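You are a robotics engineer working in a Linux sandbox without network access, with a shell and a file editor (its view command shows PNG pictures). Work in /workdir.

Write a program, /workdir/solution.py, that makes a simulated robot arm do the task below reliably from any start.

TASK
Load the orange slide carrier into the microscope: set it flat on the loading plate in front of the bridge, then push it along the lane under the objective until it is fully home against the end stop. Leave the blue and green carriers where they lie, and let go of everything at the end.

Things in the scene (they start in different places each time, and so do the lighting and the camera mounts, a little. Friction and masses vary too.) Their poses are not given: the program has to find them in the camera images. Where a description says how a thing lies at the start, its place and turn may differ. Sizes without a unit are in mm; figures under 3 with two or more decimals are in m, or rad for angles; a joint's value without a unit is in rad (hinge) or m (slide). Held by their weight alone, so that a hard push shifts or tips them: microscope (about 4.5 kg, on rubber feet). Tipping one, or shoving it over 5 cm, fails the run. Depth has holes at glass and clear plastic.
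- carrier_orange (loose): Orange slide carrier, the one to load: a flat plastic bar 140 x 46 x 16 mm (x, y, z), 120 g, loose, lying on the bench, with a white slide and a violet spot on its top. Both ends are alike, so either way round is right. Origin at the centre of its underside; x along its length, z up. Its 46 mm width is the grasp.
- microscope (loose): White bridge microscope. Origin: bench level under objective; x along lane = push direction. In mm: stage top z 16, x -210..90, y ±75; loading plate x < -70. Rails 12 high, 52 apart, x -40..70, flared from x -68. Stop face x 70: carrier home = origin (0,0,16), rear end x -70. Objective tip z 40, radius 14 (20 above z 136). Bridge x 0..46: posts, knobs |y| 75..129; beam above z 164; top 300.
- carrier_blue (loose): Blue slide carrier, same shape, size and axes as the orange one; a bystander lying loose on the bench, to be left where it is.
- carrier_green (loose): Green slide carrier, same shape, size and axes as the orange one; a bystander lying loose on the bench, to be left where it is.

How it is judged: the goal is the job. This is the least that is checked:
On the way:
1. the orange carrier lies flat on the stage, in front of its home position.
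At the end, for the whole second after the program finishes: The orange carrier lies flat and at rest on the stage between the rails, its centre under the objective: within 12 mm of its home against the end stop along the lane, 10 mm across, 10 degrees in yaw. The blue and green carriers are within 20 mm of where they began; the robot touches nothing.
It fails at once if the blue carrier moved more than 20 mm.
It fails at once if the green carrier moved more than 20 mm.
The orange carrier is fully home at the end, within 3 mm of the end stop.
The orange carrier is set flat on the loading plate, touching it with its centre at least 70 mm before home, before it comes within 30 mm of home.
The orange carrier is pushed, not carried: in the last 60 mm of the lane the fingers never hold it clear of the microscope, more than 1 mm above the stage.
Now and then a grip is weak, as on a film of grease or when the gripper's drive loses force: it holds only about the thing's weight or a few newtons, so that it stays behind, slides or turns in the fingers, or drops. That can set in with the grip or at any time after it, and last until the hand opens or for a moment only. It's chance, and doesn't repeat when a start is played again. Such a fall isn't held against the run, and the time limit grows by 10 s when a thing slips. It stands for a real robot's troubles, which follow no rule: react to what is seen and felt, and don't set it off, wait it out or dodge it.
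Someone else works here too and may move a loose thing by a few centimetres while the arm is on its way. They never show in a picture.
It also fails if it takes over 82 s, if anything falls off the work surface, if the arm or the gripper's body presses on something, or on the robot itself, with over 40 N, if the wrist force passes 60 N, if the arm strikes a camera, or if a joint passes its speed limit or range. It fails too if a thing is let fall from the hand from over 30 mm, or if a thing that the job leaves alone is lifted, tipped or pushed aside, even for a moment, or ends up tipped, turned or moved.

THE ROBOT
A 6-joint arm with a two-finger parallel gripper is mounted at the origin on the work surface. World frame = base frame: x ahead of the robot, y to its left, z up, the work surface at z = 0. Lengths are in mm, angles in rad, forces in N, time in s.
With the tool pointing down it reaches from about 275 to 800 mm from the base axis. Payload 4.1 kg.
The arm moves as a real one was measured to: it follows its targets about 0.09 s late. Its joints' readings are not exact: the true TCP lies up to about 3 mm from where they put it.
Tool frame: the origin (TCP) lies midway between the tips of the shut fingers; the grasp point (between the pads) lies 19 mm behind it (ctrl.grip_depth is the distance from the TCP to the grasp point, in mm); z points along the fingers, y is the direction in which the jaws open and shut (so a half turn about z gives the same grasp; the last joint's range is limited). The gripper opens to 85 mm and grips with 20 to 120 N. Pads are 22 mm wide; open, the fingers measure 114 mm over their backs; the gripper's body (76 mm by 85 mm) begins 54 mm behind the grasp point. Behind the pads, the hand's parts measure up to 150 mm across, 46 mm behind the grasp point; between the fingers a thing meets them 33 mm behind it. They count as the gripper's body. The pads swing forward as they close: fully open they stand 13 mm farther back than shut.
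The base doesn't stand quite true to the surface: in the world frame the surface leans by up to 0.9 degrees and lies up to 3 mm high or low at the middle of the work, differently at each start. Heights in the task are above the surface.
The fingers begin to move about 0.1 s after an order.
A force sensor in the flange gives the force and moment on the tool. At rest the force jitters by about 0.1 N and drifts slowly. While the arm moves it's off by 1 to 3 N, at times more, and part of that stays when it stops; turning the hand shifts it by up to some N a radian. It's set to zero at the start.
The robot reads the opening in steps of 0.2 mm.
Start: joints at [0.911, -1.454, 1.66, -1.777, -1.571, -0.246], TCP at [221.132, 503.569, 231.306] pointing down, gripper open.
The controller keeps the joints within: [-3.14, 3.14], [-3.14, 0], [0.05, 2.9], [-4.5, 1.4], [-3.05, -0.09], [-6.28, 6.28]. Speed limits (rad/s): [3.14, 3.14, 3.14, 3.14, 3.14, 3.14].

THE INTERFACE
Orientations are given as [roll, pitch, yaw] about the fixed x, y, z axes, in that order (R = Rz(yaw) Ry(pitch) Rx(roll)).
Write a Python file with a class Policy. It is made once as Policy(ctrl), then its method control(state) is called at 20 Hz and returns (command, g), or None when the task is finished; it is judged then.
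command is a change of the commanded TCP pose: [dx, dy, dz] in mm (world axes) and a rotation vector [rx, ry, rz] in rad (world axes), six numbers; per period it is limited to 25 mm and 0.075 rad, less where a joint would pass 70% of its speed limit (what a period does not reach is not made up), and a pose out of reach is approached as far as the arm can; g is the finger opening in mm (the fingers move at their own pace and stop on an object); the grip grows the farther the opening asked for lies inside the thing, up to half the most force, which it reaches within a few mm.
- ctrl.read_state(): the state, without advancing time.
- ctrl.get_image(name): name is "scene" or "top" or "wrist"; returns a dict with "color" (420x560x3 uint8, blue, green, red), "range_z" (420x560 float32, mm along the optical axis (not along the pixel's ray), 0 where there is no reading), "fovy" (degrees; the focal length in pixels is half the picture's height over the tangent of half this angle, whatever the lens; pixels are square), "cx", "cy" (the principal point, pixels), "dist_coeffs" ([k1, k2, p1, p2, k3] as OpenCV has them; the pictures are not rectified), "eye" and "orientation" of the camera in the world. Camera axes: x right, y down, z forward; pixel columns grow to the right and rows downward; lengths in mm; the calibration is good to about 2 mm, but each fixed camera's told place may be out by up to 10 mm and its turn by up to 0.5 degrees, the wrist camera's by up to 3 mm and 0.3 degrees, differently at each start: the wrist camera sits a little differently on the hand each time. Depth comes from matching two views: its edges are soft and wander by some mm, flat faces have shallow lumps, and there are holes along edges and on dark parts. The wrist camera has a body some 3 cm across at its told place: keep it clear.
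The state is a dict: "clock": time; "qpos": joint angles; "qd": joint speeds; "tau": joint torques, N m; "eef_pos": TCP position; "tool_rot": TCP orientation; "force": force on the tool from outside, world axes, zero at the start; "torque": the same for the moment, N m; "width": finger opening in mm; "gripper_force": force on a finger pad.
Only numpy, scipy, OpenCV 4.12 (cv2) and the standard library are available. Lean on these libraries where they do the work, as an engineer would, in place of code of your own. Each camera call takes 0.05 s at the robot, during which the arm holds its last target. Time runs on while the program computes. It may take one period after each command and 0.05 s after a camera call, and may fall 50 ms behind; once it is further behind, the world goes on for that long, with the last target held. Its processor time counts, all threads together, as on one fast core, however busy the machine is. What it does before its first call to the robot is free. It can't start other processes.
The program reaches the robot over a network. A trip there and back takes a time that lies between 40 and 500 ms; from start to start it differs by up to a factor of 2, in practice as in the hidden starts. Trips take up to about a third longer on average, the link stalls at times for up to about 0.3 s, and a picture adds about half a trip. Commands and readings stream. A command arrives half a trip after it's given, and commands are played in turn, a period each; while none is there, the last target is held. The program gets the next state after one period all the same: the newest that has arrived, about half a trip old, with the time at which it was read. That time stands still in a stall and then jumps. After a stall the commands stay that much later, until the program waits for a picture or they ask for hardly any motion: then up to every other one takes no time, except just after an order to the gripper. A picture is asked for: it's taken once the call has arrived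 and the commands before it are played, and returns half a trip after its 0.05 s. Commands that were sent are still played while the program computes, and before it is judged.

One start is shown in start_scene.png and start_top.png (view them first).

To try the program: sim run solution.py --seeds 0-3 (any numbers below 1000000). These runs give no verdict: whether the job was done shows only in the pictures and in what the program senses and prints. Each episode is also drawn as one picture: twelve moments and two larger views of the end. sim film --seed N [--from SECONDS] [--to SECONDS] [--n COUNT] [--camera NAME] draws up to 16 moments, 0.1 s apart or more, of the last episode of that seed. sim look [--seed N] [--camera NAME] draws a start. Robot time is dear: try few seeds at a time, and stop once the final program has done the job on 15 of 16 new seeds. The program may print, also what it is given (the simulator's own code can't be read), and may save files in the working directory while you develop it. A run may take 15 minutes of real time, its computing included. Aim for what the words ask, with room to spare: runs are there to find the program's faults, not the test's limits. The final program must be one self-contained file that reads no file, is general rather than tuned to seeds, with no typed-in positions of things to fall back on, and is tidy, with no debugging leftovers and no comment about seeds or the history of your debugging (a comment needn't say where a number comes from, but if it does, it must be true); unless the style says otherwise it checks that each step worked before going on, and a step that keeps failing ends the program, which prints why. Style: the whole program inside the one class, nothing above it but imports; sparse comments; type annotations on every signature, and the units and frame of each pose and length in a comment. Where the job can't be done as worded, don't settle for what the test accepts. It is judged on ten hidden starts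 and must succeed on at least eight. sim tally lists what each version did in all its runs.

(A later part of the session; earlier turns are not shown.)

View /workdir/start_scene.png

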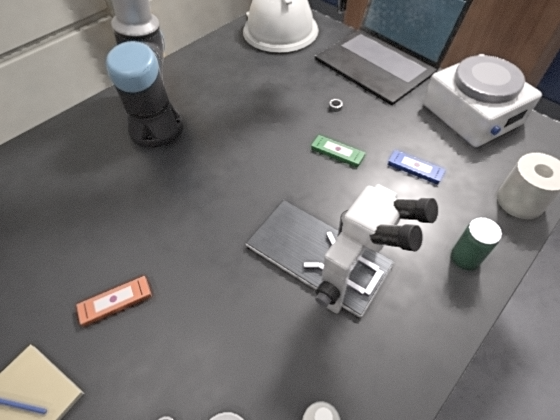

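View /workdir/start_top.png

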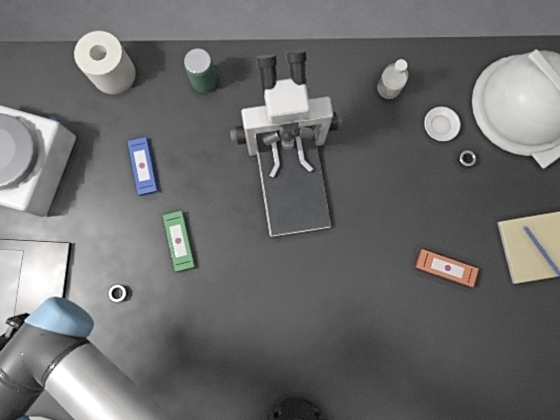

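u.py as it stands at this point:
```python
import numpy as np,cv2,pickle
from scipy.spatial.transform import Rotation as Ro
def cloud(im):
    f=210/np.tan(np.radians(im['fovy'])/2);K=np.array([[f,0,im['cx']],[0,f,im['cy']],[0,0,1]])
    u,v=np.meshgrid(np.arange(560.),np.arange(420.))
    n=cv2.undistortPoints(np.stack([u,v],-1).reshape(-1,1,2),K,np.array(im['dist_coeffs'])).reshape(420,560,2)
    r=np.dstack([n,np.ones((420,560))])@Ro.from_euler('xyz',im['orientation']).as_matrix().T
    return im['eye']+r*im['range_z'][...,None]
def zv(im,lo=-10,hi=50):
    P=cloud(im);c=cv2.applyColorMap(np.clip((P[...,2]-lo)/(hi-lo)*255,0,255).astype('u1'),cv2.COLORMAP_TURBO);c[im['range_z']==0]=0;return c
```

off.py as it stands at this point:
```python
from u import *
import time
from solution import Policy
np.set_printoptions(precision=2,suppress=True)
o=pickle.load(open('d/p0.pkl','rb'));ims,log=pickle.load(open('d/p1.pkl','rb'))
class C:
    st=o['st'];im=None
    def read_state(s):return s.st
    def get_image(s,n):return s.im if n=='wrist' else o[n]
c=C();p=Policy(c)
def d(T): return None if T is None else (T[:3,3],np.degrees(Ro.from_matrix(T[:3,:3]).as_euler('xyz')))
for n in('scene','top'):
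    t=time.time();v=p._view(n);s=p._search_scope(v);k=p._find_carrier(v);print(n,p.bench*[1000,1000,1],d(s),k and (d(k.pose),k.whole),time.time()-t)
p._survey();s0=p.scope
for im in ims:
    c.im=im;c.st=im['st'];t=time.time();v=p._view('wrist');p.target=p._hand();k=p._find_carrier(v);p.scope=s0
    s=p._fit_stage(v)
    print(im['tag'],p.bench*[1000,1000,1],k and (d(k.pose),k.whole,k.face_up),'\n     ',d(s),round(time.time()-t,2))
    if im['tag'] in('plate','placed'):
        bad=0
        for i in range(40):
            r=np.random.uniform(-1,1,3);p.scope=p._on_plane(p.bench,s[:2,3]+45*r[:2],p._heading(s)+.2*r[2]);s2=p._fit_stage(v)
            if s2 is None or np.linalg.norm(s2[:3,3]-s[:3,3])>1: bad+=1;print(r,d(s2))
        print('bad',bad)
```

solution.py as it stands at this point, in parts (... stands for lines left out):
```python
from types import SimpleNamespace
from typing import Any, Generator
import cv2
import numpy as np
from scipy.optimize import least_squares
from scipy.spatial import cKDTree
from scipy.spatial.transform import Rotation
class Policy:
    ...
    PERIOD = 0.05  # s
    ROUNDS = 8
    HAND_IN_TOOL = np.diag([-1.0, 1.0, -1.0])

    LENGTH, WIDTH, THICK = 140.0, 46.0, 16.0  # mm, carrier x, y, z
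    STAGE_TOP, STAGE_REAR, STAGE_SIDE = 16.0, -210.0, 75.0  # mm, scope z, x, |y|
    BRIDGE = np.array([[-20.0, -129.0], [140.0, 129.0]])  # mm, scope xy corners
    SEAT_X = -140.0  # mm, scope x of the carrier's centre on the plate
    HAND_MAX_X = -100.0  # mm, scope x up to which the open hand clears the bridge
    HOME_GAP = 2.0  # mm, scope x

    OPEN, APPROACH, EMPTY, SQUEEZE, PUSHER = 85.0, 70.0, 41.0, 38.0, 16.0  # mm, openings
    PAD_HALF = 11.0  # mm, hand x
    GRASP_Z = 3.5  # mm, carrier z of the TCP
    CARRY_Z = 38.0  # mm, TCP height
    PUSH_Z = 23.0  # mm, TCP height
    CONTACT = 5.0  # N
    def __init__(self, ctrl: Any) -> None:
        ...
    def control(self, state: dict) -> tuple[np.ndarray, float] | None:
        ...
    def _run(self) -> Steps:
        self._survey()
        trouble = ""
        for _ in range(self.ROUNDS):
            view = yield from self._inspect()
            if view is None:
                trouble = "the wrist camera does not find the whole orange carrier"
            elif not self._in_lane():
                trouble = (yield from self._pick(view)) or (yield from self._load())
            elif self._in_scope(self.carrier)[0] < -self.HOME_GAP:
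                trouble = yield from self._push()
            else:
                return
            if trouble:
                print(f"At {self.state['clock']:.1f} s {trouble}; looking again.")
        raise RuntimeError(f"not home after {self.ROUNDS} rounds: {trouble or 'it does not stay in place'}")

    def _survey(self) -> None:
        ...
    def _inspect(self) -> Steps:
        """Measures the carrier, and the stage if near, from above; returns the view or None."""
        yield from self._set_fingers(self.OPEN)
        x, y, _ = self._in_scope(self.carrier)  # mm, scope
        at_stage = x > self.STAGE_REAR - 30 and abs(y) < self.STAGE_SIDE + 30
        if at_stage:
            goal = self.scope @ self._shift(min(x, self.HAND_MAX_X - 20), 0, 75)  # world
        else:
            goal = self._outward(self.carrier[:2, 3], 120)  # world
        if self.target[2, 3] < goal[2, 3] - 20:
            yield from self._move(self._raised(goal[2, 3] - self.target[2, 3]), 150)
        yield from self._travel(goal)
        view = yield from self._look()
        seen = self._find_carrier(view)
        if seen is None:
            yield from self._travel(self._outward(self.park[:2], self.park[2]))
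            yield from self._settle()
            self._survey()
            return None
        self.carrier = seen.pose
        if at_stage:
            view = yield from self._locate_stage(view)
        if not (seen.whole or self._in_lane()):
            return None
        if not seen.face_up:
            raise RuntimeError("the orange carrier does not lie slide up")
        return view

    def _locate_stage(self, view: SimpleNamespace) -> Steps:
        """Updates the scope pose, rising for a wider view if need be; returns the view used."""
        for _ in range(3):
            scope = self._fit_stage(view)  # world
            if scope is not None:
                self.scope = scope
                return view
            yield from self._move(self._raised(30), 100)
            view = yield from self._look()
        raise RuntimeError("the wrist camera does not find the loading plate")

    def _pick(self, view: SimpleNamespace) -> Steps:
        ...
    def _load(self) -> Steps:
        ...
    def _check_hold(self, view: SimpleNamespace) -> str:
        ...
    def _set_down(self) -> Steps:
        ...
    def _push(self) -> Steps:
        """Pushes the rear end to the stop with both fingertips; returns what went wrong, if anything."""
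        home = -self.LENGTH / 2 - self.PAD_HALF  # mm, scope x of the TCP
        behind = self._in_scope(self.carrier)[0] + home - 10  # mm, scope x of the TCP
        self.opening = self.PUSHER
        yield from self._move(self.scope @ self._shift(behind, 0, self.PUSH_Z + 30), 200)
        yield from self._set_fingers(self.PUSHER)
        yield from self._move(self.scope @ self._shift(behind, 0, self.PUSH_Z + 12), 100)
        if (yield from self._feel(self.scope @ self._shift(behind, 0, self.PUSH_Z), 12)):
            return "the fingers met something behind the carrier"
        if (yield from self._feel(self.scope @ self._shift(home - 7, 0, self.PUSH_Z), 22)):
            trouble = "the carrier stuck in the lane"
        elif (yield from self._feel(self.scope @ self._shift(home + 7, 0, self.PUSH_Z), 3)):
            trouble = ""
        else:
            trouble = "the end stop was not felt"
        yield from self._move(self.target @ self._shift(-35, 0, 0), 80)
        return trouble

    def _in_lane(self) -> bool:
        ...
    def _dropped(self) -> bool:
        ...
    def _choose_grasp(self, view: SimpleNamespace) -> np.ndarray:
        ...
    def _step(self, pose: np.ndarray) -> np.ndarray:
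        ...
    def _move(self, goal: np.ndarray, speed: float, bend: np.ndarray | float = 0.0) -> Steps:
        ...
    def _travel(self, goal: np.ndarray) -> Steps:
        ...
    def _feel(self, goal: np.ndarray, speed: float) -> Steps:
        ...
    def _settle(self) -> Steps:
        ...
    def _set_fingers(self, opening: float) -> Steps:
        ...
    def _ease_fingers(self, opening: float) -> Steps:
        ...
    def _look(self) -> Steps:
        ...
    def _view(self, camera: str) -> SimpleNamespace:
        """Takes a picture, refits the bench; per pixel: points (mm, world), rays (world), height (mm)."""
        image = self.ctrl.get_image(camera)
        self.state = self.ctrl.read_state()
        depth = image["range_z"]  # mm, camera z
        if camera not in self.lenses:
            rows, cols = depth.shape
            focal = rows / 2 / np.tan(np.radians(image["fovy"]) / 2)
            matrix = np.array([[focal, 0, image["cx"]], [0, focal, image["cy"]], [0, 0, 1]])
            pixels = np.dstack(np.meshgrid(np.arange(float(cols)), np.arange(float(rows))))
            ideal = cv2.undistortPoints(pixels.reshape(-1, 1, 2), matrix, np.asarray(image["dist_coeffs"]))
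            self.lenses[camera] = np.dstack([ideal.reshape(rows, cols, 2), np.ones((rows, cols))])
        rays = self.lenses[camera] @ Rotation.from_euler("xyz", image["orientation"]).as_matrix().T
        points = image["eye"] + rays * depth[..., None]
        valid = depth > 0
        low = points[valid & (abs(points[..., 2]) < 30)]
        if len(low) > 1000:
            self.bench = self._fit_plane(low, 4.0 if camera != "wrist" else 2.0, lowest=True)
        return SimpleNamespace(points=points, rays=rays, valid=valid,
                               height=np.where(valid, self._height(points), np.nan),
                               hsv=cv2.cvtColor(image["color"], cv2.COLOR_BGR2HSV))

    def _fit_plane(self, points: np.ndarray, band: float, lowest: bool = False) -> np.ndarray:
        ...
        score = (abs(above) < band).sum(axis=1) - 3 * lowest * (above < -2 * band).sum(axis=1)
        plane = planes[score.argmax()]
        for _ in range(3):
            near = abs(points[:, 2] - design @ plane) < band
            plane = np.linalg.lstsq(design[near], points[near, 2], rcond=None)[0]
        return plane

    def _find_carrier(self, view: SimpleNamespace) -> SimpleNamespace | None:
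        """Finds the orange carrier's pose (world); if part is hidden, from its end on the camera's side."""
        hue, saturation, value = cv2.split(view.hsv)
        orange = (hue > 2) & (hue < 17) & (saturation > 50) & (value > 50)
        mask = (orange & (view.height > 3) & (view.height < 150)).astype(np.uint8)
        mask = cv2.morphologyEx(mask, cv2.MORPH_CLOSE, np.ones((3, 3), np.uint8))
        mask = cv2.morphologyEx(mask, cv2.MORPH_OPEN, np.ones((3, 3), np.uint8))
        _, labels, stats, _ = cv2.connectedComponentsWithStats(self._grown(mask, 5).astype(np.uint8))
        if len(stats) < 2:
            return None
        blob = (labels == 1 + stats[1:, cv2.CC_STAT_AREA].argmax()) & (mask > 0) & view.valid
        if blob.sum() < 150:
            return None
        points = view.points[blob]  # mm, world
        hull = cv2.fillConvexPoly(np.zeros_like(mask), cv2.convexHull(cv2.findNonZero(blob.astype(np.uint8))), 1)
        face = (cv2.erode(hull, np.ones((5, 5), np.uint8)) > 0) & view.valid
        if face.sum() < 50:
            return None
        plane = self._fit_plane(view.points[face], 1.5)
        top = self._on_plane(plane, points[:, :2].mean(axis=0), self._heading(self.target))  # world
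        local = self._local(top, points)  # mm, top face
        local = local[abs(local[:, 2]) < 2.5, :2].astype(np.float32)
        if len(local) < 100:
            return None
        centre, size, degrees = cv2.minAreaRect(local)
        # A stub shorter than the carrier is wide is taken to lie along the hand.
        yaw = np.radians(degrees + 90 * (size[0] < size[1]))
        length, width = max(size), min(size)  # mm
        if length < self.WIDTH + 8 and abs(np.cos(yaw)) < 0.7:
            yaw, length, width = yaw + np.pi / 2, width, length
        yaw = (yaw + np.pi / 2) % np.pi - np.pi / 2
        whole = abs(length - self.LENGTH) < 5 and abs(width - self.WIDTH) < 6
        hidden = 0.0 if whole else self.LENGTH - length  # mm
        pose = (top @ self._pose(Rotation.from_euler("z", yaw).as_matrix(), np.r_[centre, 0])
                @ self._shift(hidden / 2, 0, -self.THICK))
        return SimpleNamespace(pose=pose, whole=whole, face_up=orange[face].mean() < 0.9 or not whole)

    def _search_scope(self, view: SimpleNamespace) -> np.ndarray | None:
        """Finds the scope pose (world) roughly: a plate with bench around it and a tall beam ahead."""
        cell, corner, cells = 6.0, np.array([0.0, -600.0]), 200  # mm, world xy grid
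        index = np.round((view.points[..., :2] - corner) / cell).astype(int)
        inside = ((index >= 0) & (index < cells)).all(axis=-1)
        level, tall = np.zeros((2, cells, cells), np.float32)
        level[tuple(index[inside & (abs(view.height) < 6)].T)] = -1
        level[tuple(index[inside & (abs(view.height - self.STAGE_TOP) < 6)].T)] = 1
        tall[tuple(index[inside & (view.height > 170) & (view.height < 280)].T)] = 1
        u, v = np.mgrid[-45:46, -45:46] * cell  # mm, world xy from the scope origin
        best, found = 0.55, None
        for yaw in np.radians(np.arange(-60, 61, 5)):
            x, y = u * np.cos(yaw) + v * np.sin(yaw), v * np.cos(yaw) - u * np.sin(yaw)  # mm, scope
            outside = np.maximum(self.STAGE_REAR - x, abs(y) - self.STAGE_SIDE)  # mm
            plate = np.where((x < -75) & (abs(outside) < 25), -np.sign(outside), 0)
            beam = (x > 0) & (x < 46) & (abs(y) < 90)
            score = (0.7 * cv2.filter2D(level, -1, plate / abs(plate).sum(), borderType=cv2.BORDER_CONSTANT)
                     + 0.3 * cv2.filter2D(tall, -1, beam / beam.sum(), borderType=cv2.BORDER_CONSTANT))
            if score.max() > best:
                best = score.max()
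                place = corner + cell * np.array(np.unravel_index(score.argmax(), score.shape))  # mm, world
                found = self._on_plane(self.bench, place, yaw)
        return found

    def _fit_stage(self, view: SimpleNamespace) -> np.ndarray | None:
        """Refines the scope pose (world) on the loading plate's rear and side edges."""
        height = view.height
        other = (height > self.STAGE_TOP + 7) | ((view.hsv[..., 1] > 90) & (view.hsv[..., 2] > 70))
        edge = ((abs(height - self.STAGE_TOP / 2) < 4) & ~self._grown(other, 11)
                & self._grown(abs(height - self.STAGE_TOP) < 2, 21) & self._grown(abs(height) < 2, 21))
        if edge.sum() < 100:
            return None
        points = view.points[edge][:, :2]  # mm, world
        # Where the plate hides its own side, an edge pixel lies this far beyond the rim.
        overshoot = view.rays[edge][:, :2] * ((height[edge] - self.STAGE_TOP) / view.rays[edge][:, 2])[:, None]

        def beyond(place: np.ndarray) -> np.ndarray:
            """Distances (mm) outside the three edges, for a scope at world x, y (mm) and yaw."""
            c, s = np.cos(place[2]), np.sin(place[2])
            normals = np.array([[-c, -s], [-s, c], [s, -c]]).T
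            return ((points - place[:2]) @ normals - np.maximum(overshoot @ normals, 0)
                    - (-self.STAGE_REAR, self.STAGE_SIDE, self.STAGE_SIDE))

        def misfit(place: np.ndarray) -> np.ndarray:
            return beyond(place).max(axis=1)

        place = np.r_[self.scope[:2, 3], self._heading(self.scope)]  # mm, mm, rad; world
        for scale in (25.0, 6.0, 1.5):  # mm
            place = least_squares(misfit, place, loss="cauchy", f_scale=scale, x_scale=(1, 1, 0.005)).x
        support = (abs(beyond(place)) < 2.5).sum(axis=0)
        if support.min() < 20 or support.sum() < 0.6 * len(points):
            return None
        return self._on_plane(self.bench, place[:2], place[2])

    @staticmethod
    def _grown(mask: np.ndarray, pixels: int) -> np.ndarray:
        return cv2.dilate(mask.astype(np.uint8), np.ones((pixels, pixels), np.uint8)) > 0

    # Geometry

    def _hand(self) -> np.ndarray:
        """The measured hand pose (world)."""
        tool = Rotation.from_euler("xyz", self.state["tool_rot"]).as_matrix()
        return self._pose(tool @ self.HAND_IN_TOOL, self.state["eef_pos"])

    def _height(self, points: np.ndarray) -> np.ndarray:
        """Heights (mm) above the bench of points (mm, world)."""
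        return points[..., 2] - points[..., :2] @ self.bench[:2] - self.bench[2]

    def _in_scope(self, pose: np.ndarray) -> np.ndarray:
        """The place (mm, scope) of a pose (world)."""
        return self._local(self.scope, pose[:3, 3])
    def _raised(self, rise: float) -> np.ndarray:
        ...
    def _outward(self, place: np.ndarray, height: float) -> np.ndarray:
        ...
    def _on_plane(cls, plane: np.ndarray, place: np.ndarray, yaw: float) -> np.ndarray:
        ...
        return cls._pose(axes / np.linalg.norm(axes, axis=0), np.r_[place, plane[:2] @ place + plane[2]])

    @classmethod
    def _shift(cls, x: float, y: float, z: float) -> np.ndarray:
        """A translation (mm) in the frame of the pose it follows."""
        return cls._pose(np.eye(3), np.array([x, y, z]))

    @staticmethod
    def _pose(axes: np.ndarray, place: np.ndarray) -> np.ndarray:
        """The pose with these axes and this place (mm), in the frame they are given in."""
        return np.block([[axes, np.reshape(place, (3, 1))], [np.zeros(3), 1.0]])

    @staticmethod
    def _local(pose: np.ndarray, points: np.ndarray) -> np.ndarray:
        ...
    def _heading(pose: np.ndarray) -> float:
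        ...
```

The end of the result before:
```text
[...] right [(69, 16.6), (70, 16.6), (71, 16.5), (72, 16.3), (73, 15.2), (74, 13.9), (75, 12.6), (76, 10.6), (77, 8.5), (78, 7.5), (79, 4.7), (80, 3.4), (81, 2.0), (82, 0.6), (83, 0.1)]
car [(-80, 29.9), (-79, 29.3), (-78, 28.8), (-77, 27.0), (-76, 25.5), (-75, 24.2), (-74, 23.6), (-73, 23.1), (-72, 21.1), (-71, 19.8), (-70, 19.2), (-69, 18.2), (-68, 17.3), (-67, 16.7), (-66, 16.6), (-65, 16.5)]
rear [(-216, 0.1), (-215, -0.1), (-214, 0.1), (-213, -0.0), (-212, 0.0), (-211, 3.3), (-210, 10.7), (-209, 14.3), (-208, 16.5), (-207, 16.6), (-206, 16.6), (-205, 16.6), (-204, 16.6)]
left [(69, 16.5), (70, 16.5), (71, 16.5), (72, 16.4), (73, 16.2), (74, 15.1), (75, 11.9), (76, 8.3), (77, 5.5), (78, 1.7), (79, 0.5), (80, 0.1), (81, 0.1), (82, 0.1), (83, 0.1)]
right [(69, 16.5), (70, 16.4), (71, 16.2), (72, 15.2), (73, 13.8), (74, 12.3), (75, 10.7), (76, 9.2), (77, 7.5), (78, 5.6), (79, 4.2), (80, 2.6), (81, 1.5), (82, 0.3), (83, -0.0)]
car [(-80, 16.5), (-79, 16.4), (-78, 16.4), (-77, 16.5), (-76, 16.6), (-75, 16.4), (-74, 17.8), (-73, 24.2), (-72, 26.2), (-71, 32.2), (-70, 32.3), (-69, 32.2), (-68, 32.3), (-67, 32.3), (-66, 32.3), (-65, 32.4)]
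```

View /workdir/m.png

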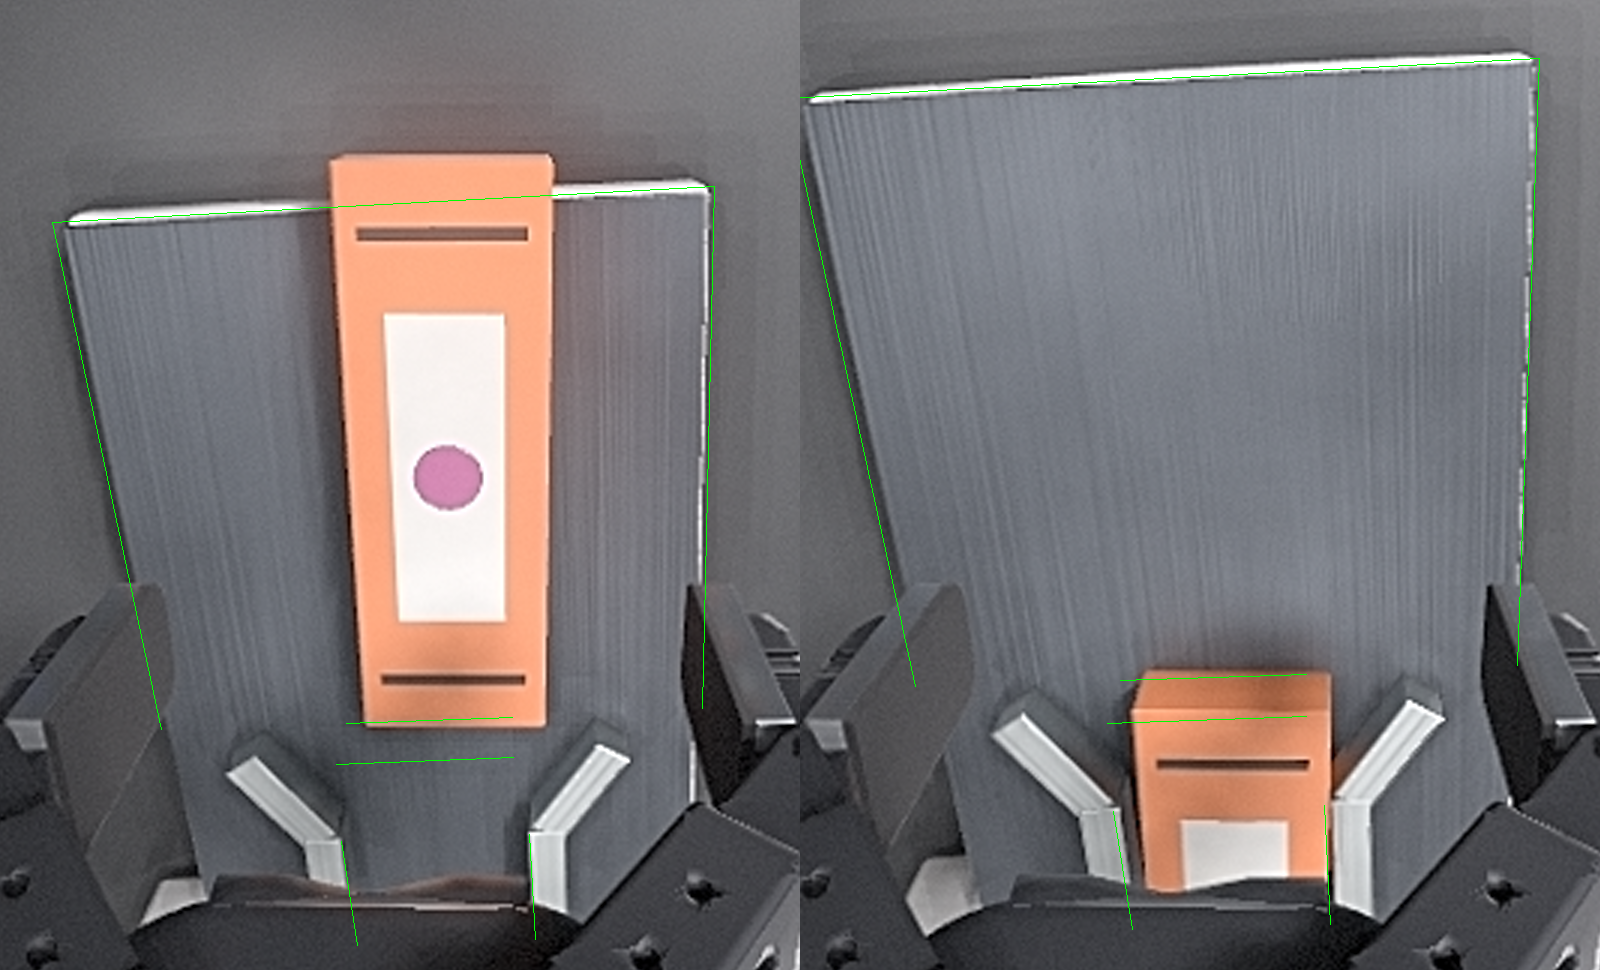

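```bash
cd /workdir; python3 - <<'E'
s=open('solution.py').read()
a=s.index("    def _find_carrier(");b=s.index("    def _search_scope(")
s=s[:a]+'''    def _find_carrier(self, view: SimpleNamespace) -> SimpleNamespace | None:
        """Finds the orange carrier's pose (world); if part is hidden, from its end on the camera's side."""
        hue, saturation, _ = cv2.split(view.hsv)
        raised = (view.height > 6) & (view.height < 150) & (np.linalg.norm(view.points, axis=-1) < self.REACH)
        orange = (hue > 2) & (hue < 17) & (saturation > 45) & (view.redness > 25)
        _, labels, stats, _ = cv2.connectedComponentsWithStats(self._grown(orange & raised, 5).astype(np.uint8))
        if len(stats) < 2:
            return None
        blob = self._grown(labels == 1 + stats[1:, cv2.CC_STAT_AREA].argmax(), 9) & orange
        blob &= view.redness > 0.45 * np.median(view.redness[blob])
        blob = cv2.morphologyEx(blob.astype(np.uint8), cv2.MORPH_OPEN, np.ones((3, 3), np.uint8))
        if blob.sum() < 200:
            return None
        hull = cv2.convexHull(cv2.findNonZero(blob))
        face = ~self._grown(cv2.fillConvexPoly(np.zeros_like(blob), hull, 1) == 0, 5) & raised
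        if face.sum() < 50:
            return None
        points = view.points[face]  # mm, world
        top = self._on_plane(self._fit_plane(points, 1.5), points[:, :2].mean(axis=0),
                             self._heading(self.target))  # world

        # An outline ray touches the bar at its top or its underside: whichever is nearer the middle.
        eye = self._local(top, view.eye)  # mm, top face
        rays = view.rays[hull[:, 0, 1], hull[:, 0, 0]] @ top[:3, :3]  # top face
        hits = np.array([eye[:2] + rays[:, :2] * (z - eye[2]) / rays[:, 2:] for z in (0, -self.THICK)])
        yaws = np.radians(np.arange(-90, 90, 0.25))
        along = hits @ [np.cos(yaws), np.sin(yaws)]  # mm, carrier x
        across = hits @ [-np.sin(yaws), np.cos(yaws)]  # mm, carrier y
        rear, front = along.max(axis=0).min(axis=0), along.min(axis=0).max(axis=0)
        right, left = across.max(axis=0).min(axis=0), across.min(axis=0).max(axis=0)
        best = (left - right).argmin()
        whole = abs(front[best] - rear[best] - self.LENGTH) < 6 and abs(left[best] - right[best] - self.WIDTH) < 5
        middle = (front[best] + rear[best]) / 2 if whole else rear[best] + self.LENGTH / 2  # mm, carrier x
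        pose = (top @ self._pose(Rotation.from_euler("z", yaws[best]).as_matrix(), np.zeros(3))
                @ self._shift(middle, (left[best] + right[best]) / 2, -self.THICK))
        return SimpleNamespace(pose=pose, whole=whole, face_up=orange[face].mean() < 0.9 or not whole)

'''+s[b:]
s=s.replace('''        return SimpleNamespace(points=points, rays=rays, valid=valid,
''','''        return SimpleNamespace(eye=np.asarray(image["eye"]), points=points, rays=rays, valid=valid,
                               redness=cv2.subtract(image["color"][..., 2], image["color"][..., 0]),
''')
s=s.replace('"""Takes a picture, refits the bench; per pixel: points (mm, world), rays (world), height (mm)."""','"""Takes a picture and refits the bench; eye, points and rays are in mm, world; height in mm."""')
s=s.replace("    HOME_GAP = 2.0  # mm, scope x\n","    HOME_SEEN = 4.0  # mm, scope x, how well the picture must agree with the felt stop\n    REACH = 900.0  # mm, from the world origin\n")
s=s.replace('''        trouble = ""
        for _ in range(self.ROUNDS):
            view = yield from self._inspect()
''','''        trouble, stop_felt = "", False
        for _ in range(self.ROUNDS):
            view = yield from self._inspect()
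''')
s=s.replace('''            elif self._in_scope(self.carrier)[0] < -self.HOME_GAP:
                trouble = yield from self._push()
            else:
                return
''','''            elif stop_felt and self._in_scope(self.carrier)[0] > -self.HOME_SEEN:
                return
            else:
                trouble = yield from self._push()
                stop_felt = not trouble
''')
s=s.replace("self.HAND_MAX_X - 20), 0, 75)","self.HAND_MAX_X - 20), 0, 100)")
open('solution.py','w').write(s)
E
python3 off.py | grep -v '^\['
cat > hook.py <<'E'

import pickle, os, time
_P=Policy
np.set_printoptions(precision=1,suppress=True,linewidth=200)
class Policy(_P):
    def __init__(s,c):
        s.log=[];s.ims=[];g=c.get_image
        class W:
            read_state=staticmethod(c.read_state)
            def get_image(_,n):
                im=g(n);s.ims.append((n,s.state['clock'],im,s.target.copy(),s.scope.copy()));return im
        super().__init__(W())
    def control(s,st):
        r=super().control(st);s.log.append((st,s.target.copy(),s.opening))
        if r is None:
            F=np.array([l[0]['force'] for l in s.log]);i=np.linalg.norm(F,axis=1).argmax();q=np.array([l[0]['qpos'] for l in s.log])
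            print('peak',F[i],round(s.log[i][0]['clock'],1),'q6',q[:,5].min().round(1),q[:,5].max().round(1))
            k=int(abs(s.ims[0][2]['eye'][0])*1000)%100000;print('dump',k);pickle.dump((s.ims,s.log),open(f'/workdir/d/r{k}.pkl','wb'))
        return r
    def _feel(s,goal,speed):
        n=len(s.log);r=yield from super()._feel(goal,speed)
        F=np.array([l[0]['force'] for l in s.log[n:]]);f0=F[min(6,len(F)-1)]
        print(f"  {s.state['clock']:.1f} feel v={speed} {r} left={np.linalg.norm(goal[:3,3]-s.target[:3,3]):.1f} at",s._in_scope(s.target),'dF',F[-1]-f0,'max',np.linalg.norm(F-f0,axis=1).max().round(1))
        return r
    def _find_carrier(s,v):
        r=super()._find_carrier(v)
        if r is None: print('  no carrier')
        elif os.environ.get('V') or True:
            T=np.linalg.inv(s.target if s.held is not None else s.scope)@r.pose
            print(f"  {s.state['clock']:.1f}",'held' if s.held is not None else 'car',T[:3,3],np.degrees(Rotation.from_matrix(T[:3,:3]).as_euler('xyz')),r.whole)
        return r
    def _fit_stage(s,v):
        r=super()._fit_stage(v)
        if r is None: print('  no stage')
        else:
            T=np.linalg.inv(s.scope)@r;print('  stage d',T[:3,3],round(np.degrees(s._heading(T)),1),'at',r[:2,3],round(np.degrees(s._heading(r))))
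        return r
E
cat solution.py hook.py > dev.py; sim run dev.py --seeds 2-3
```

```text
scene [-10.74   3.48   5.6 ] (array([684.  , -12.  ,  -1.79]), array([ 0.3 ,  0.57, 10.  ])) ((array([529.72, 279.11,   1.5 ]), array([ -0.54,  -0.3 , 176.54])), np.False_) 0.1897594928741455
top [-15.28   6.62   1.1 ] (array([672.  ,   0.  ,  -9.17]), array([ 0.53,  0.8 , 10.  ])) ((array([517.29, 295.81,  -5.4 ]), array([  2.78,   0.1 , 177.07])), np.True_) 0.17358183860778809
high [-8.64  0.44  5.93] ((array([527.45, 281.59,   1.74]), array([-0.03,  0.44, -2.75])), np.True_, np.True_) 
      None 0.07
low [-8.72  0.27  5.77] ((array([527.18, 281.25,   1.47]), array([-0.1 ,  0.44, -2.74])), np.True_, np.True_) 
      None 0.03
grip [-8.73  0.23  5.56] ((array([528.03, 280.71,   1.28]), array([ 0.01,  0.41, -2.71])), np.False_, np.True_) 
      None 0.03
lift [-9.03  0.32  5.91] ((array([527.64, 280.57,  42.71]), array([ 0.01,  0.42, -2.71])), np.False_, np.True_) 
      None 0.02
plate [-7.41 -0.77  5.24] ((array([533.62, -23.47,  42.73]), array([0.07, 0.41, 8.02])), np.False_, np.True_) 
      (array([683.03,  -6.65,   0.18]), array([ 0.04,  0.43, 10.89])) 0.03
bad 1
placed [-7.53 -0.81  5.42] ((array([533.27, -23.78,  17.92]), array([-0.06,  0.38,  8.02])), np.True_, np.True_) 
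      (array([683.26,  -7.45,   0.28]), array([ 0.04,  0.43, 10.91])) 0.03
bad 1
behind [-7.86 -0.91  5.83] ((array([533.79, -38.6 ,  18.21]), array([ 0.81,  0.4 , -2.48])), np.False_, np.True_) 
      None 0.03
push0 [-7.94 -0.86  5.72] ((array([534.28, -40.51,  18.22]), array([-0.42,  0.11, -1.98])), np.False_, True) 
      None 0.02
push1 [-7.62 -0.76  5.19] ((array([630.45, -30.45,  17.11]), array([  0.28,   0.1 , -11.98])), np.False_, np.True_) 
      (array([683.13,  -6.95,  -0.01]), array([ 0.04,  0.44, 10.85])) 0.03
home [-7.5  -0.39  5.01] ((array([680.4 , -22.69,  16.7 ]), array([ -0.28,  -0.05, -10.75])), np.False_, np.True_) 
      (array([684.59,  -7.35,  -0.12]), array([ 0.06,  0.43, 10.7 ])) 0.03
end [-7.83 -0.8   5.42] ((array([681.65,  -6.36,  16.83]), array([0.14, 0.03, 7.52])), np.False_, np.True_) 
      (array([683.95,  -9.46,   0.07]), array([ 0.04,  0.45, 10.56])) 0.03
seed 2: ran (37.62 s, 0.28 s of it while the program computed)
  peaks (forces smoothed over 0.04 s; joint_speed as a share of its limit): {'wrist_N': 16.72, 'joint_speed': 0.47}; upsets: ['carrier_orange was moved 19 mm at 2.6 s']
  printed:
      0.2 car [548.  270.2   6.8] [ -1.8  -0.6 174.3] True
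      4.2 car [-181.   192.5   -4. ] [0.2 0.1 4.2] True
      5.7 car [-179.3  190.8   -4.4] [0.1 0.1 4.5] True
      7.6 feel v=15 False left=0.0 at [-179.3  190.8   -0.9] dF [-0.7  0.9  0.2] max 1.6
      9.9 held [ 1.1  2.  -4.2] [ 0.2 -0.1  0. ] False
      12.0 held [ 0.7  2.  -4.1] [ 0.1 -0.1  0. ] False
      13.6 held [ 0.7  2.1 -4.2] [ 0.2 -0.1  0. ] False
      stage d [-1.9  4.7 -4.5] 0.9 at [701.   47.1] -9
      16.9 feel v=4 True left=1.7 at [-140.8   -2.3   19.4] dF [-1.6 -0.4  6.6] max 6.8
      19.9 car [-140.5    0.    16.7] [-0. -0.  0.] True
      stage d [0.1 0.6 0.2] 0.3 at [701.1  47.6] -9
      22.9 feel v=12 False left=0.0 at [-231.6   -0.    23. ] dF [-0.6 -0.9  0.1] max 1.6
      29.9 feel v=22 False left=0.0 at [-88.  -0.  23.] dF [-0.7  0.4 -0.6] max 2.2
      31.8 feel v=3 True left=9.5 at [-83.5  -0.   23. ] dF [-11.    1.7   7.5] max 13.4
      35.1 car [-0.2  1.1 16.7] [-0.  -0.5 -2.7] False
      no stage
      stage d [-0.1  0.   0.1] -0.1 at [701.   47.7] -9
    Done: the orange carrier is home.
    peak [-15.2   2.9   8.7] 31.9 q6 -3.4 -0.2
    dump 14575
seed 3: ran (20.3 s, 0.23 s of it while the program computed)
  peaks (forces smoothed over 0.04 s; joint_speed as a share of its limit): {'wrist_N': 8.86, 'joint_speed': 0.41}; upsets: ['carrier_orange was moved 25 mm at 3.4 s']
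  printed:
      0.2 car [ 482.1 -320.3    1.8] [  -0.3    0.5 -141. ] True
      5.3 car [-237.2 -202.5   -3. ] [-0.1 -0.3 39.7] True
      7.7 car [-239.2 -201.4   -3.2] [-0.1 -0.5 39.6] True
      9.7 feel v=15 False left=0.0 at [-239.2 -201.4    0.3] dF [-0.2  0.4 -0.4] max 1.2
      11.9 held [ 0.3  1.7 -4.3] [ 0.2 -0.1 -0. ] False
      14.0 held [ 0.7  1.8 -4.2] [ 0.1 -0.1 -0. ] False
      15.7 held [ 0.6  1.8 -4.3] [ 0.  -0.1 -0. ] False
      no stage
      no stage
      no stage
    Stopped: the wrist camera does not find the loading plate.
    peak [-4.   0.1  7.4] 10.8 q6 -4.6 -0.2
    dump 12592
seed 2 drawn, picture: /workdir/pics/film_4_2.png
seed 3 drawn, picture: /workdir/pics/film_4_3.png
2 run
```

```bash
cd /workdir; cat > show.py <<'E'
from u import *
import sys
T=[]
for a in sys.argv[1:]:
    k,i=a.split(':');im=pickle.load(open(f'd/r{k}.pkl','rb'))[0][int(i)][2];T.append(np.vstack([im['color'],zv(im,-10,45)]))
cv2.imwrite('m.png',np.hstack(T))
E
python3 show.py 12592:-3 12592:-1 14575:-2
```

View /workdir/m.png

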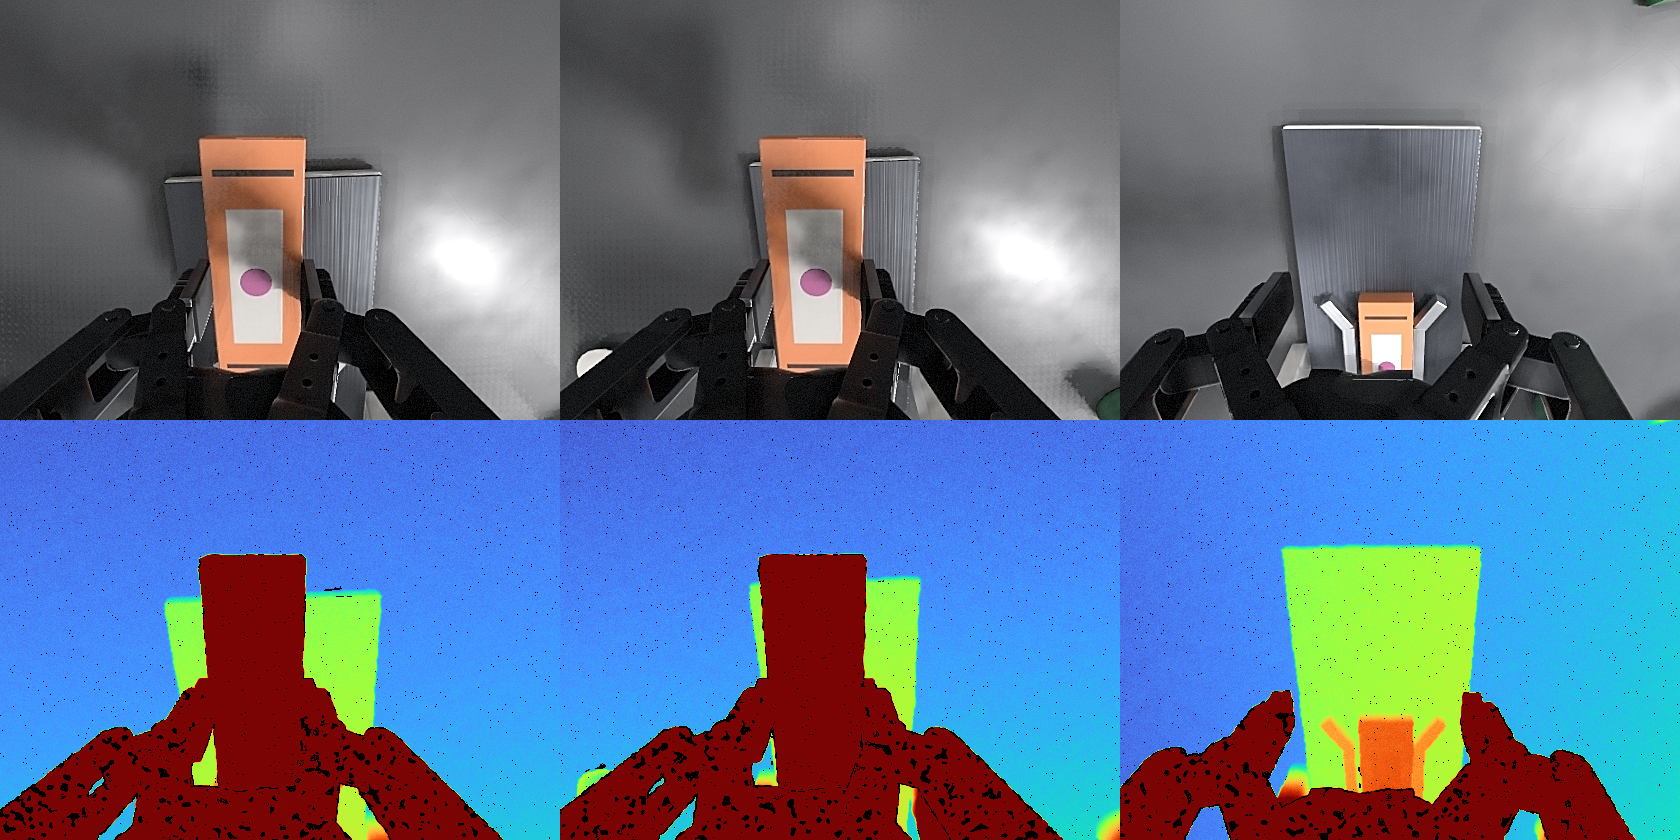

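```bash
cd /workdir; cat > off3.py <<'E'
exec(open('off.py').read().split("for n in(")[0].replace("from solution import Policy","""src=open('solution.py').read().replace("        if support.min()","        global E,RES;E=edge;RES=misfit(place);print(support,len(points),place,np.percentile(abs(RES),[50,75,90]))\\n        if support.min()");exec(src)"""))
import sys
T=[]
for a in sys.argv[1:]:
    k,i=a.split(':');n,t,im,tg,sc=pickle.load(open(f'd/r{k}.pkl','rb'))[0][int(i)];c.im=im;p.lenses={};p.scope=sc;p.target=tg
    v=p._view('wrist');print(d(p._fit_stage(v)),d(sc));I=im['color'].copy();I[E]=np.where(abs(RES)[:,None]<2.5,(0,255,0),(0,0,255));T.append(I)
cv2.imwrite('m.png',np.hstack(T))
E
python3 off3.py 12592:-3 12592:-1 14575:-2
```

View /workdir/m.png

```text
[410 118   0] 593 [714.77 -75.1    0.04] [0.46 0.79 3.07]
None (array([708. , -90. ,   4.3]), array([-0.06, -0.75,  0.  ]))
[21 59  5] 674 [654.91  12.98   0.74] [12.11 28.04 89.36]
None (array([708. , -90. ,   4.3]), array([-0.06, -0.75,  0.  ]))
[484  17 192] 879 [701.03  47.73  -0.16] [0.67 1.57 5.99]
None (array([701.1 ,  47.6 ,   1.58]), array([ 0.88, -0.22, -8.82]))
```

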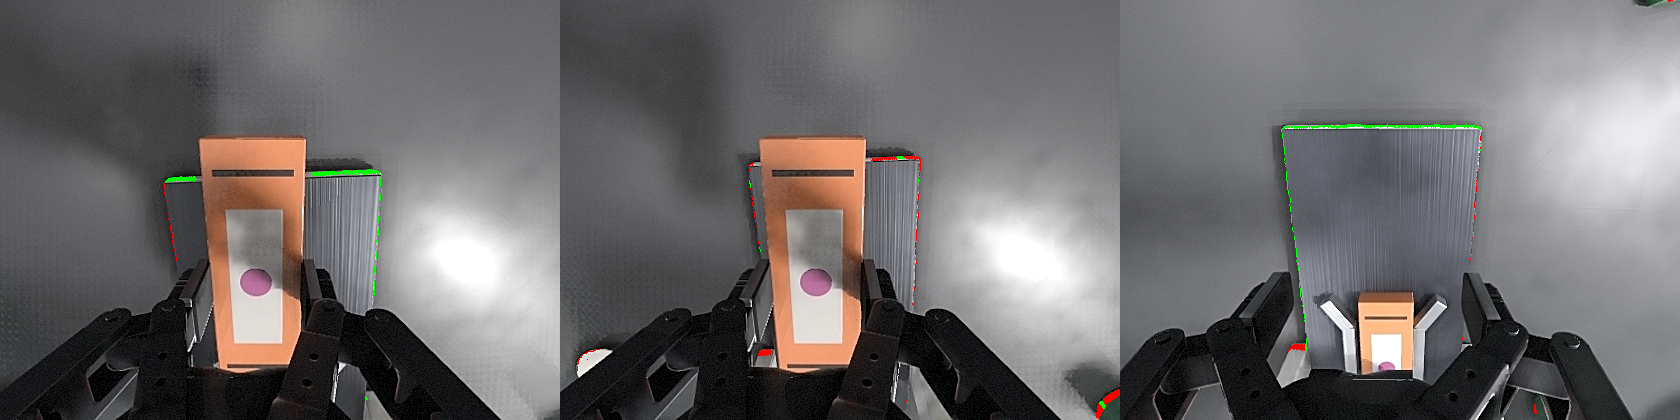

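```bash
cd /workdir; python3 - <<'E'
s=open('solution.py').read()
a=s.index("    def _fit_stage(");b=s.index("    @staticmethod\n    def _grown")
s=s[:a]+'''    def _fit_stage(self, view: SimpleNamespace) -> np.ndarray | None:
        """Refines the scope pose (world) on the loading plate's rear and side edges."""
        height = view.height  # mm
        x, y, _ = self._local(self.scope, view.points).transpose(2, 0, 1)  # mm, scope
        other = (height > self.STAGE_TOP + 7) | ((view.hsv[..., 1] > 90) & (view.hsv[..., 2] > 70))
        edge = ((abs(height - self.STAGE_TOP / 2) < 4) & ~self._grown(other, 11)
                & self._grown(abs(height - self.STAGE_TOP) < 2, 21) & self._grown(abs(height) < 2, 21)
                & (x > self.STAGE_REAR - 80) & (x < -50) & (abs(y) < self.STAGE_SIDE + 80))
        if edge.sum() < 100:
            return None
        points = view.points[edge][:, :2]  # mm, world
        # Where the plate hides its own side, an edge pixel lies this far (mm, world) beyond the rim.
        overshoot = view.rays[edge][:, :2] * ((height[edge] - self.STAGE_TOP) / view.rays[edge][:, 2])[:, None]
        rim = np.array([-self.STAGE_REAR, self.STAGE_SIDE - self.BEVEL, self.STAGE_SIDE - self.BEVEL])  # mm

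        def beyond(place: np.ndarray) -> np.ndarray:
            """Distances (mm) outside the rear, left and right edges for a scope at world x, y (mm), yaw."""
            c, s = np.cos(place[2]), np.sin(place[2])
            normals = np.array([[-c, -s], [-s, c], [s, -c]]).T
            return (points - place[:2]) @ normals - np.maximum(overshoot @ normals, 0) - rim

        def misfit(place: np.ndarray) -> np.ndarray:
            return beyond(place).max(axis=1)

        best, place = -1.0, None
        dx, dy = np.mgrid[-66:67:4, -66:67:4].reshape(2, -1, 1)  # mm, scope
        for turn in np.radians(np.arange(-15, 16, 3)):
            guess = (self.scope @ self._shift(self.SEAT_X, 0, 0)
                     @ self._pose(Rotation.from_euler("z", turn).as_matrix(), np.zeros(3))
                     @ self._shift(-self.SEAT_X, 0, 0))  # world
            rear, left, right = beyond(np.r_[guess[:2, 3], self._heading(guess)])[::len(points) // 100].T
            miss = np.maximum(rear + dx, np.maximum(left - dy, right + dy))  # mm
            score = np.maximum(6 - abs(miss), 0).sum(axis=1)
            if score.max() > best:
                best, k = score.max(), score.argmax()
                place = np.r_[(guess @ (dx[k, 0], dy[k, 0], 0, 1))[:2], self._heading(guess)]  # mm, rad; world
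        place = least_squares(misfit, place, loss="cauchy", f_scale=3.0, x_scale=(1, 1, 0.005)).x
        rear, left, right = (abs(beyond(place)) < 3).sum(axis=0)
        if min(rear, left + right) < 40 or rear + left + right < 0.5 * len(points):
            return None
        return self._on_plane(self.bench, place[:2], place[2])

'''+s[b:]
s=s.replace("    BRIDGE =","    BEVEL = 1.5  # mm, scope y, by which each side of the stage looks set in\n    BRIDGE =")
s=s.replace('''rising for a wider view if need be; returns the view used."""
        for _ in range(3):
            scope = self._fit_stage(view)  # world
            if scope is not None:
                self.scope = scope
                return view
            yield from self._move(self._raised(30), 100)
            view = yield from self._look()
''','''stepping aside for a better view if need be; returns the view used."""
        for aside in (0, 25, -50):  # mm, hand y
            if aside:
                yield from self._move(self.target @ self._shift(0, aside, 0), 100)
                view = yield from self._look()
            scope = self._fit_stage(view)  # world
            if scope is not None:
                self.scope = scope
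                return view
''')
s=s.replace("home - 7, 0","home - 9, 0")
open('solution.py','w').write(s)
s=open('off3.py').read().replace("        if support.min()","        if min(rear, left").replace("print(support,","print(rear,left,right,")
open('off3.py','w').write(s)
E
python3 off3.py 12592:-3 12592:-2 12592:-1 14575:-4 14575:-3 14575:-2 14575:-1; python3 off.py | grep -A3 -E '^(plate|placed|end)'; cat solution.py hook.py > dev.py; sim run dev.py --seeds 3-6
```

```text
412 111 72 582 [714.73 -73.78   0.04] [0.43 0.65 0.95]
(array([714.73, -73.78,   3.43]), array([ 0.11, -1.13,  2.25])) (array([708. , -90. ,   4.3]), array([-0.06, -0.75,  0.  ]))
234 122 65 405 [714.84 -73.99   0.04] [0.42 0.63 0.87]
(array([714.84, -73.99,   3.56]), array([ 0.11, -1.14,  2.12])) (array([708. , -90. ,   4.3]), array([-0.06, -0.75,  0.  ]))
148 119 71 323 [715.12 -73.29   0.04] [0.44 0.67 0.87]
(array([715.12, -73.29,   3.63]), array([ 0.11, -1.13,  2.42])) (array([708. , -90. ,   4.3]), array([-0.06, -0.75,  0.  ]))
625 106 96 810 [700.76  45.77  -0.16] [0.47 0.68 0.92]
(array([700.76,  45.77,   1.39]), array([ 0.88, -0.22, -9.13])) (array([702.  ,  42.  ,   5.84]), array([  0.74,  -0.26, -10.  ]))
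314 111 137 549 [701.03  47.22  -0.15] [0.4  0.63 0.83]
(array([701.03,  47.22,   1.58]), array([ 0.88, -0.23, -8.77])) (array([700.96,  47.06,   1.38]), array([ 0.87, -0.21, -9.14]))
484 100 149 718 [700.95  47.16  -0.15] [0.42 0.66 0.89]
(array([700.95,  47.16,   1.59]), array([ 0.87, -0.23, -8.79])) (array([701.1 ,  47.6 ,   1.58]), array([ 0.88, -0.22, -8.82]))
396 118 132 633 [700.94  47.39  -0.15] [0.41 0.66 0.99]
(array([700.94,  47.39,   1.63]), array([ 0.88, -0.21, -8.8 ])) (array([701.1 ,  47.6 ,   1.58]), array([ 0.88, -0.22, -8.82]))
plate [-7.41 -0.77  5.24] ((array([533.62, -23.47,  42.73]), array([0.07, 0.41, 8.02])), np.False_, np.True_) 
      (array([683.33,  -8.03,   0.18]), array([ 0.04,  0.43, 10.72])) 0.04
bad 0
placed [-7.53 -0.81  5.42] ((array([533.27, -23.78,  17.92]), array([-0.06,  0.38,  8.02])), np.True_, np.True_) 
      (array([683.38,  -7.86,   0.28]), array([ 0.03,  0.43, 10.74])) 0.03
bad 0
behind [-7.86 -0.91  5.83] ((array([533.79, -38.6 ,  18.21]), array([ 0.81,  0.4 , -2.48])), np.False_, np.True_) 
--
end [-7.83 -0.8   5.42] ((array([681.65,  -6.36,  16.83]), array([0.14, 0.03, 7.52])), np.False_, np.True_) 
      (array([683.67,  -8.  ,   0.07]), array([ 0.04,  0.45, 10.73])) 0.03
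seed 3: ran (39.94 s, 0.32 s of it while the program computed)
  peaks (forces smoothed over 0.04 s; joint_speed as a share of its limit): {'wrist_N': 15.89, 'joint_speed': 0.41}; upsets: ['carrier_orange was moved 25 mm at 3.4 s']
  printed:
      0.2 car [ 482.1 -320.3    1.8] [  -0.3    0.5 -141. ] True
      5.3 car [-237.1 -202.5   -3. ] [-0.3 -0.3 39.7] True
      7.8 car [-239.2 -201.3   -3.2] [ 0.  -0.5 39.7] True
      9.7 feel v=15 False left=0.0 at [-239.2 -201.3    0.3] dF [ 0.2  0.6 -0. ] max 1.2
      12.0 held [ 0.3  1.7 -4.3] [-0.  -0.1 -0. ] False
      14.0 held [ 0.7  1.8 -4.2] [ 0.1 -0.1 -0. ] False
      15.7 held [ 0.6  1.8 -4.3] [-0.  -0.1 -0. ] False
      stage d [ 6.7 16.5 -1. ] 2.3 at [714.7 -73.5] 2
      19.1 feel v=4 True left=1.7 at [-140.9   -1.8   19.5] dF [-1.8  0.9 11.1] max 11.2
      22.1 car [-140.    -0.3   16.7] [ 0. -0.  0.] True
      stage d [0.1 0.7 0.1] 0.2 at [714.8 -72.8] 2
      24.9 feel v=12 False left=0.0 at [-231.1   -0.    23. ] dF [-0.2  0.2 -0. ] max 1.2
      31.8 feel v=22 False left=0.0 at [-90.  -0.  23.] dF [-0.4 -0.6  0.3] max 1.6
      35.2 feel v=3 True left=7.1 at [-81.1  -0.   23. ] dF [-11.8   1.2   6.6] max 13.6
      38.5 car [ 0.2  0.3 16.9] [-0.  -0.7  0.3] False
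      stage d [ 0.  -0.1  0. ] -0.0 at [714.8 -72.9] 2
    Done: the orange carrier is home.
    peak [-16.   -0.1   6.7] 35.3 q6 -4.6 -0.2
    dump 12592
seed 4: ran (37.48 s, 0.29 s of it while the program computed)
  peaks (forces smoothed over 0.04 s; joint_speed as a share of its limit): {'wrist_N': 16.31, 'joint_speed': 0.48}
  printed:
      0.2 car [418.3 201.8  -5.2] [   2.9    1.3 -118. ] False
      4.2 car [-286.9  189.9    7.5] [-0.5 -0.4 72.8] True
      5.8 car [-288.2  189.2    7.2] [-0.4 -0.4 73. ] True
      7.7 feel v=15 False left=0.0 at [-288.2  189.2   10.7] dF [ 0.   1.2 -1.1] max 1.6
      9.9 held [ 0.3  1.8 -4.1] [ 0.1 -0.1  0.3] False
      12.1 held [ 0.2  1.7 -4. ] [ 0.1 -0.1  0.2] False
      13.7 held [ 0.2  1.5 -4.1] [ 0.2 -0.1 -0. ] False
      stage d [8.  5.5 8.9] 1.0 at [680.9 -32. ] -9
      17.2 feel v=4 True left=1.9 at [-140.2   -1.5   19.5] dF [-4.3  0.7 14.2] max 14.8
      19.9 car [-139.     0.2   16.6] [-0.1 -0.1 -0. ] True
      stage d [-0.1  0.1  0.1] 0.1 at [680.9 -31.9] -9
      22.8 feel v=12 False left=0.0 at [-230.    0.   23.] dF [-0.1 -0.5  0.1] max 0.9
      29.6 feel v=22 False left=0.0 at [-90.   0.  23.] dF [-0.8 -0.7 -1.1] max 1.6
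      32.9 feel v=3 True left=7.1 at [-81.1  -0.   23. ] dF [-12.1   2.5   8.4] max 14.9
      36.1 car [-0.9  2.1 16.9] [ 0.  -0.5  0.7] False
      stage d [0.1 0.2 0. ] 0.1 at [681.  -31.7] -9
    Done: the orange carrier is home.
    peak [ 0.4  1.4 17.2] 8.7 q6 -4.1 -0.2
    dump 15101
seed 5: ran (41.7 s, 0.3 s of it while the program computed)
  peaks (forces smoothed over 0.04 s; joint_speed as a share of its limit): {'wrist_N': 21.39, 'joint_speed': 0.42}
  printed:
      0.2 car [560.3 441.6   2.6] [ -2.7  -0.8 173.3] True
      4.5 car [-180.6  460.9    1.7] [ 0.2 -0.2 -1. ] True
      6.2 car [-179.7  461.9    1.6] [ 0.1 -0.2 -1. ] True
      8.1 feel v=15 False left=0.0 at [-179.7  461.9    5.1] dF [ 0.2  0.2 -0.2] max 1.6
      10.3 held [ 1.1  2.1 -4. ] [ 0.  -0.2 -0.2] False
      14.9 held [ 1.1  2.2 -3.9] [ 0.2 -0.1 -0.2] False
      16.6 held [ 1.1  2.2 -4. ] [ 0.2 -0.1 -0.2] False
      stage d [7.1 1.2 1.9] 0.4 at [703.2 -29.4] -5
      20.0 feel v=4 True left=1.9 at [-141.1   -2.5   19.4] dF [-1.8  0.  13.6] max 13.8
      22.9 car [-140.    -0.1   16.7] [-0.1 -0.   0. ] True
      stage d [-0.   0.8  0.1] 0.2 at [703.2 -28.6] -4
      25.8 feel v=12 False left=0.0 at [-231.   -0.   23.] dF [ 0.5 -0.3  0.8] max 1.4
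      32.6 feel v=22 False left=0.0 at [-90.   0.  23.] dF [ 0.   0.  -0.3] max 1.7
      36.7 feel v=3 True left=5.0 at [-79.   0.  23.] dF [-16.3   2.1  10.2] max 19.3
      40.3 car [ 0.2 -0.2 16.8] [ 0.1 -0.6 -0.2] False
      stage d [-0.  -0.2  0.1] 0.0 at [703.2 -28.7] -4
    Done: the orange carrier is home.
    peak [-18.5  -1.8  11.7] 36.9 q6 -3.4 -0.2
    dump 15132
seed 6: ran (41.6 s, 0.29 s of it while the program computed)
  peaks (forces smoothed over 0.04 s; joint_speed as a share of its limit): {'wrist_N': 15.79, 'joint_speed': 0.42}
  printed:
      0.2 car [550.  415.6   1.6] [ -1.2   1.1 158.5] False
      4.5 car [-120.5  458.7    4.1] [  0.8  -0.1 -20.7] True
      6.5 car [-118.5  457.6    4.2] [  0.4   0.  -20.7] True
      8.3 feel v=15 False left=0.0 at [-118.5  457.6    7.7] dF [ 0.7 -0.1 -0.7] max 1.0
      10.4 held [ 0.5  2.4 -3.7] [-0.  -0.1  0.2] False
      15.6 held [ 0.6  2.4 -3.5] [ 0.1 -0.  -0. ] False
      17.3 held [ 0.2  2.4 -3.6] [ 0.1 -0.1 -0. ] False
      stage d [6.7 4.5 1.3] -2.4 at [678.7 -31.5] -2
      21.1 feel v=4 False left=0.0 at [-140.1   -2.4   17.1] dF [ 0.8 -0.1  2.4] max 3.2
      24.0 car [-139.8    0.    16.5] [-0. -0.  0.] True
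      stage d [ 0.4  0.4 -0.1] 0.2 at [679.2 -31.1] -2
      26.9 feel v=12 False left=0.0 at [-231.2    0.    23. ] dF [-0.5 -0.1  0.4] max 1.0
      33.9 feel v=22 False left=0.0 at [-90.   0.  23.] dF [-0.3  0.1  0.1] max 2.1
      37.0 feel v=3 True left=7.7 at [-81.7   0.   23. ] dF [-11.5   1.2   6. ] max 13.1
      40.2 car [ 0.   1.3 16.9] [-0.1 -0.5  0. ] False
      stage d [-0.2 -0.6 -0. ] -0.2 at [678.9 -31.7] -2
    Done: the orange carrier is home.
    peak [-11.   -1.1  20.9] 21.6 q6 -3.6 -0.2
    dump 52809
seed 3 drawn, picture: /workdir/pics/film_8_3.png
seed 4 drawn, picture: /workdir/pics/film_8_4.png
seed 5 drawn, picture: /workdir/pics/film_8_5.png
seed 6 drawn, picture: /workdir/pics/film_8_6.png
4 run
```

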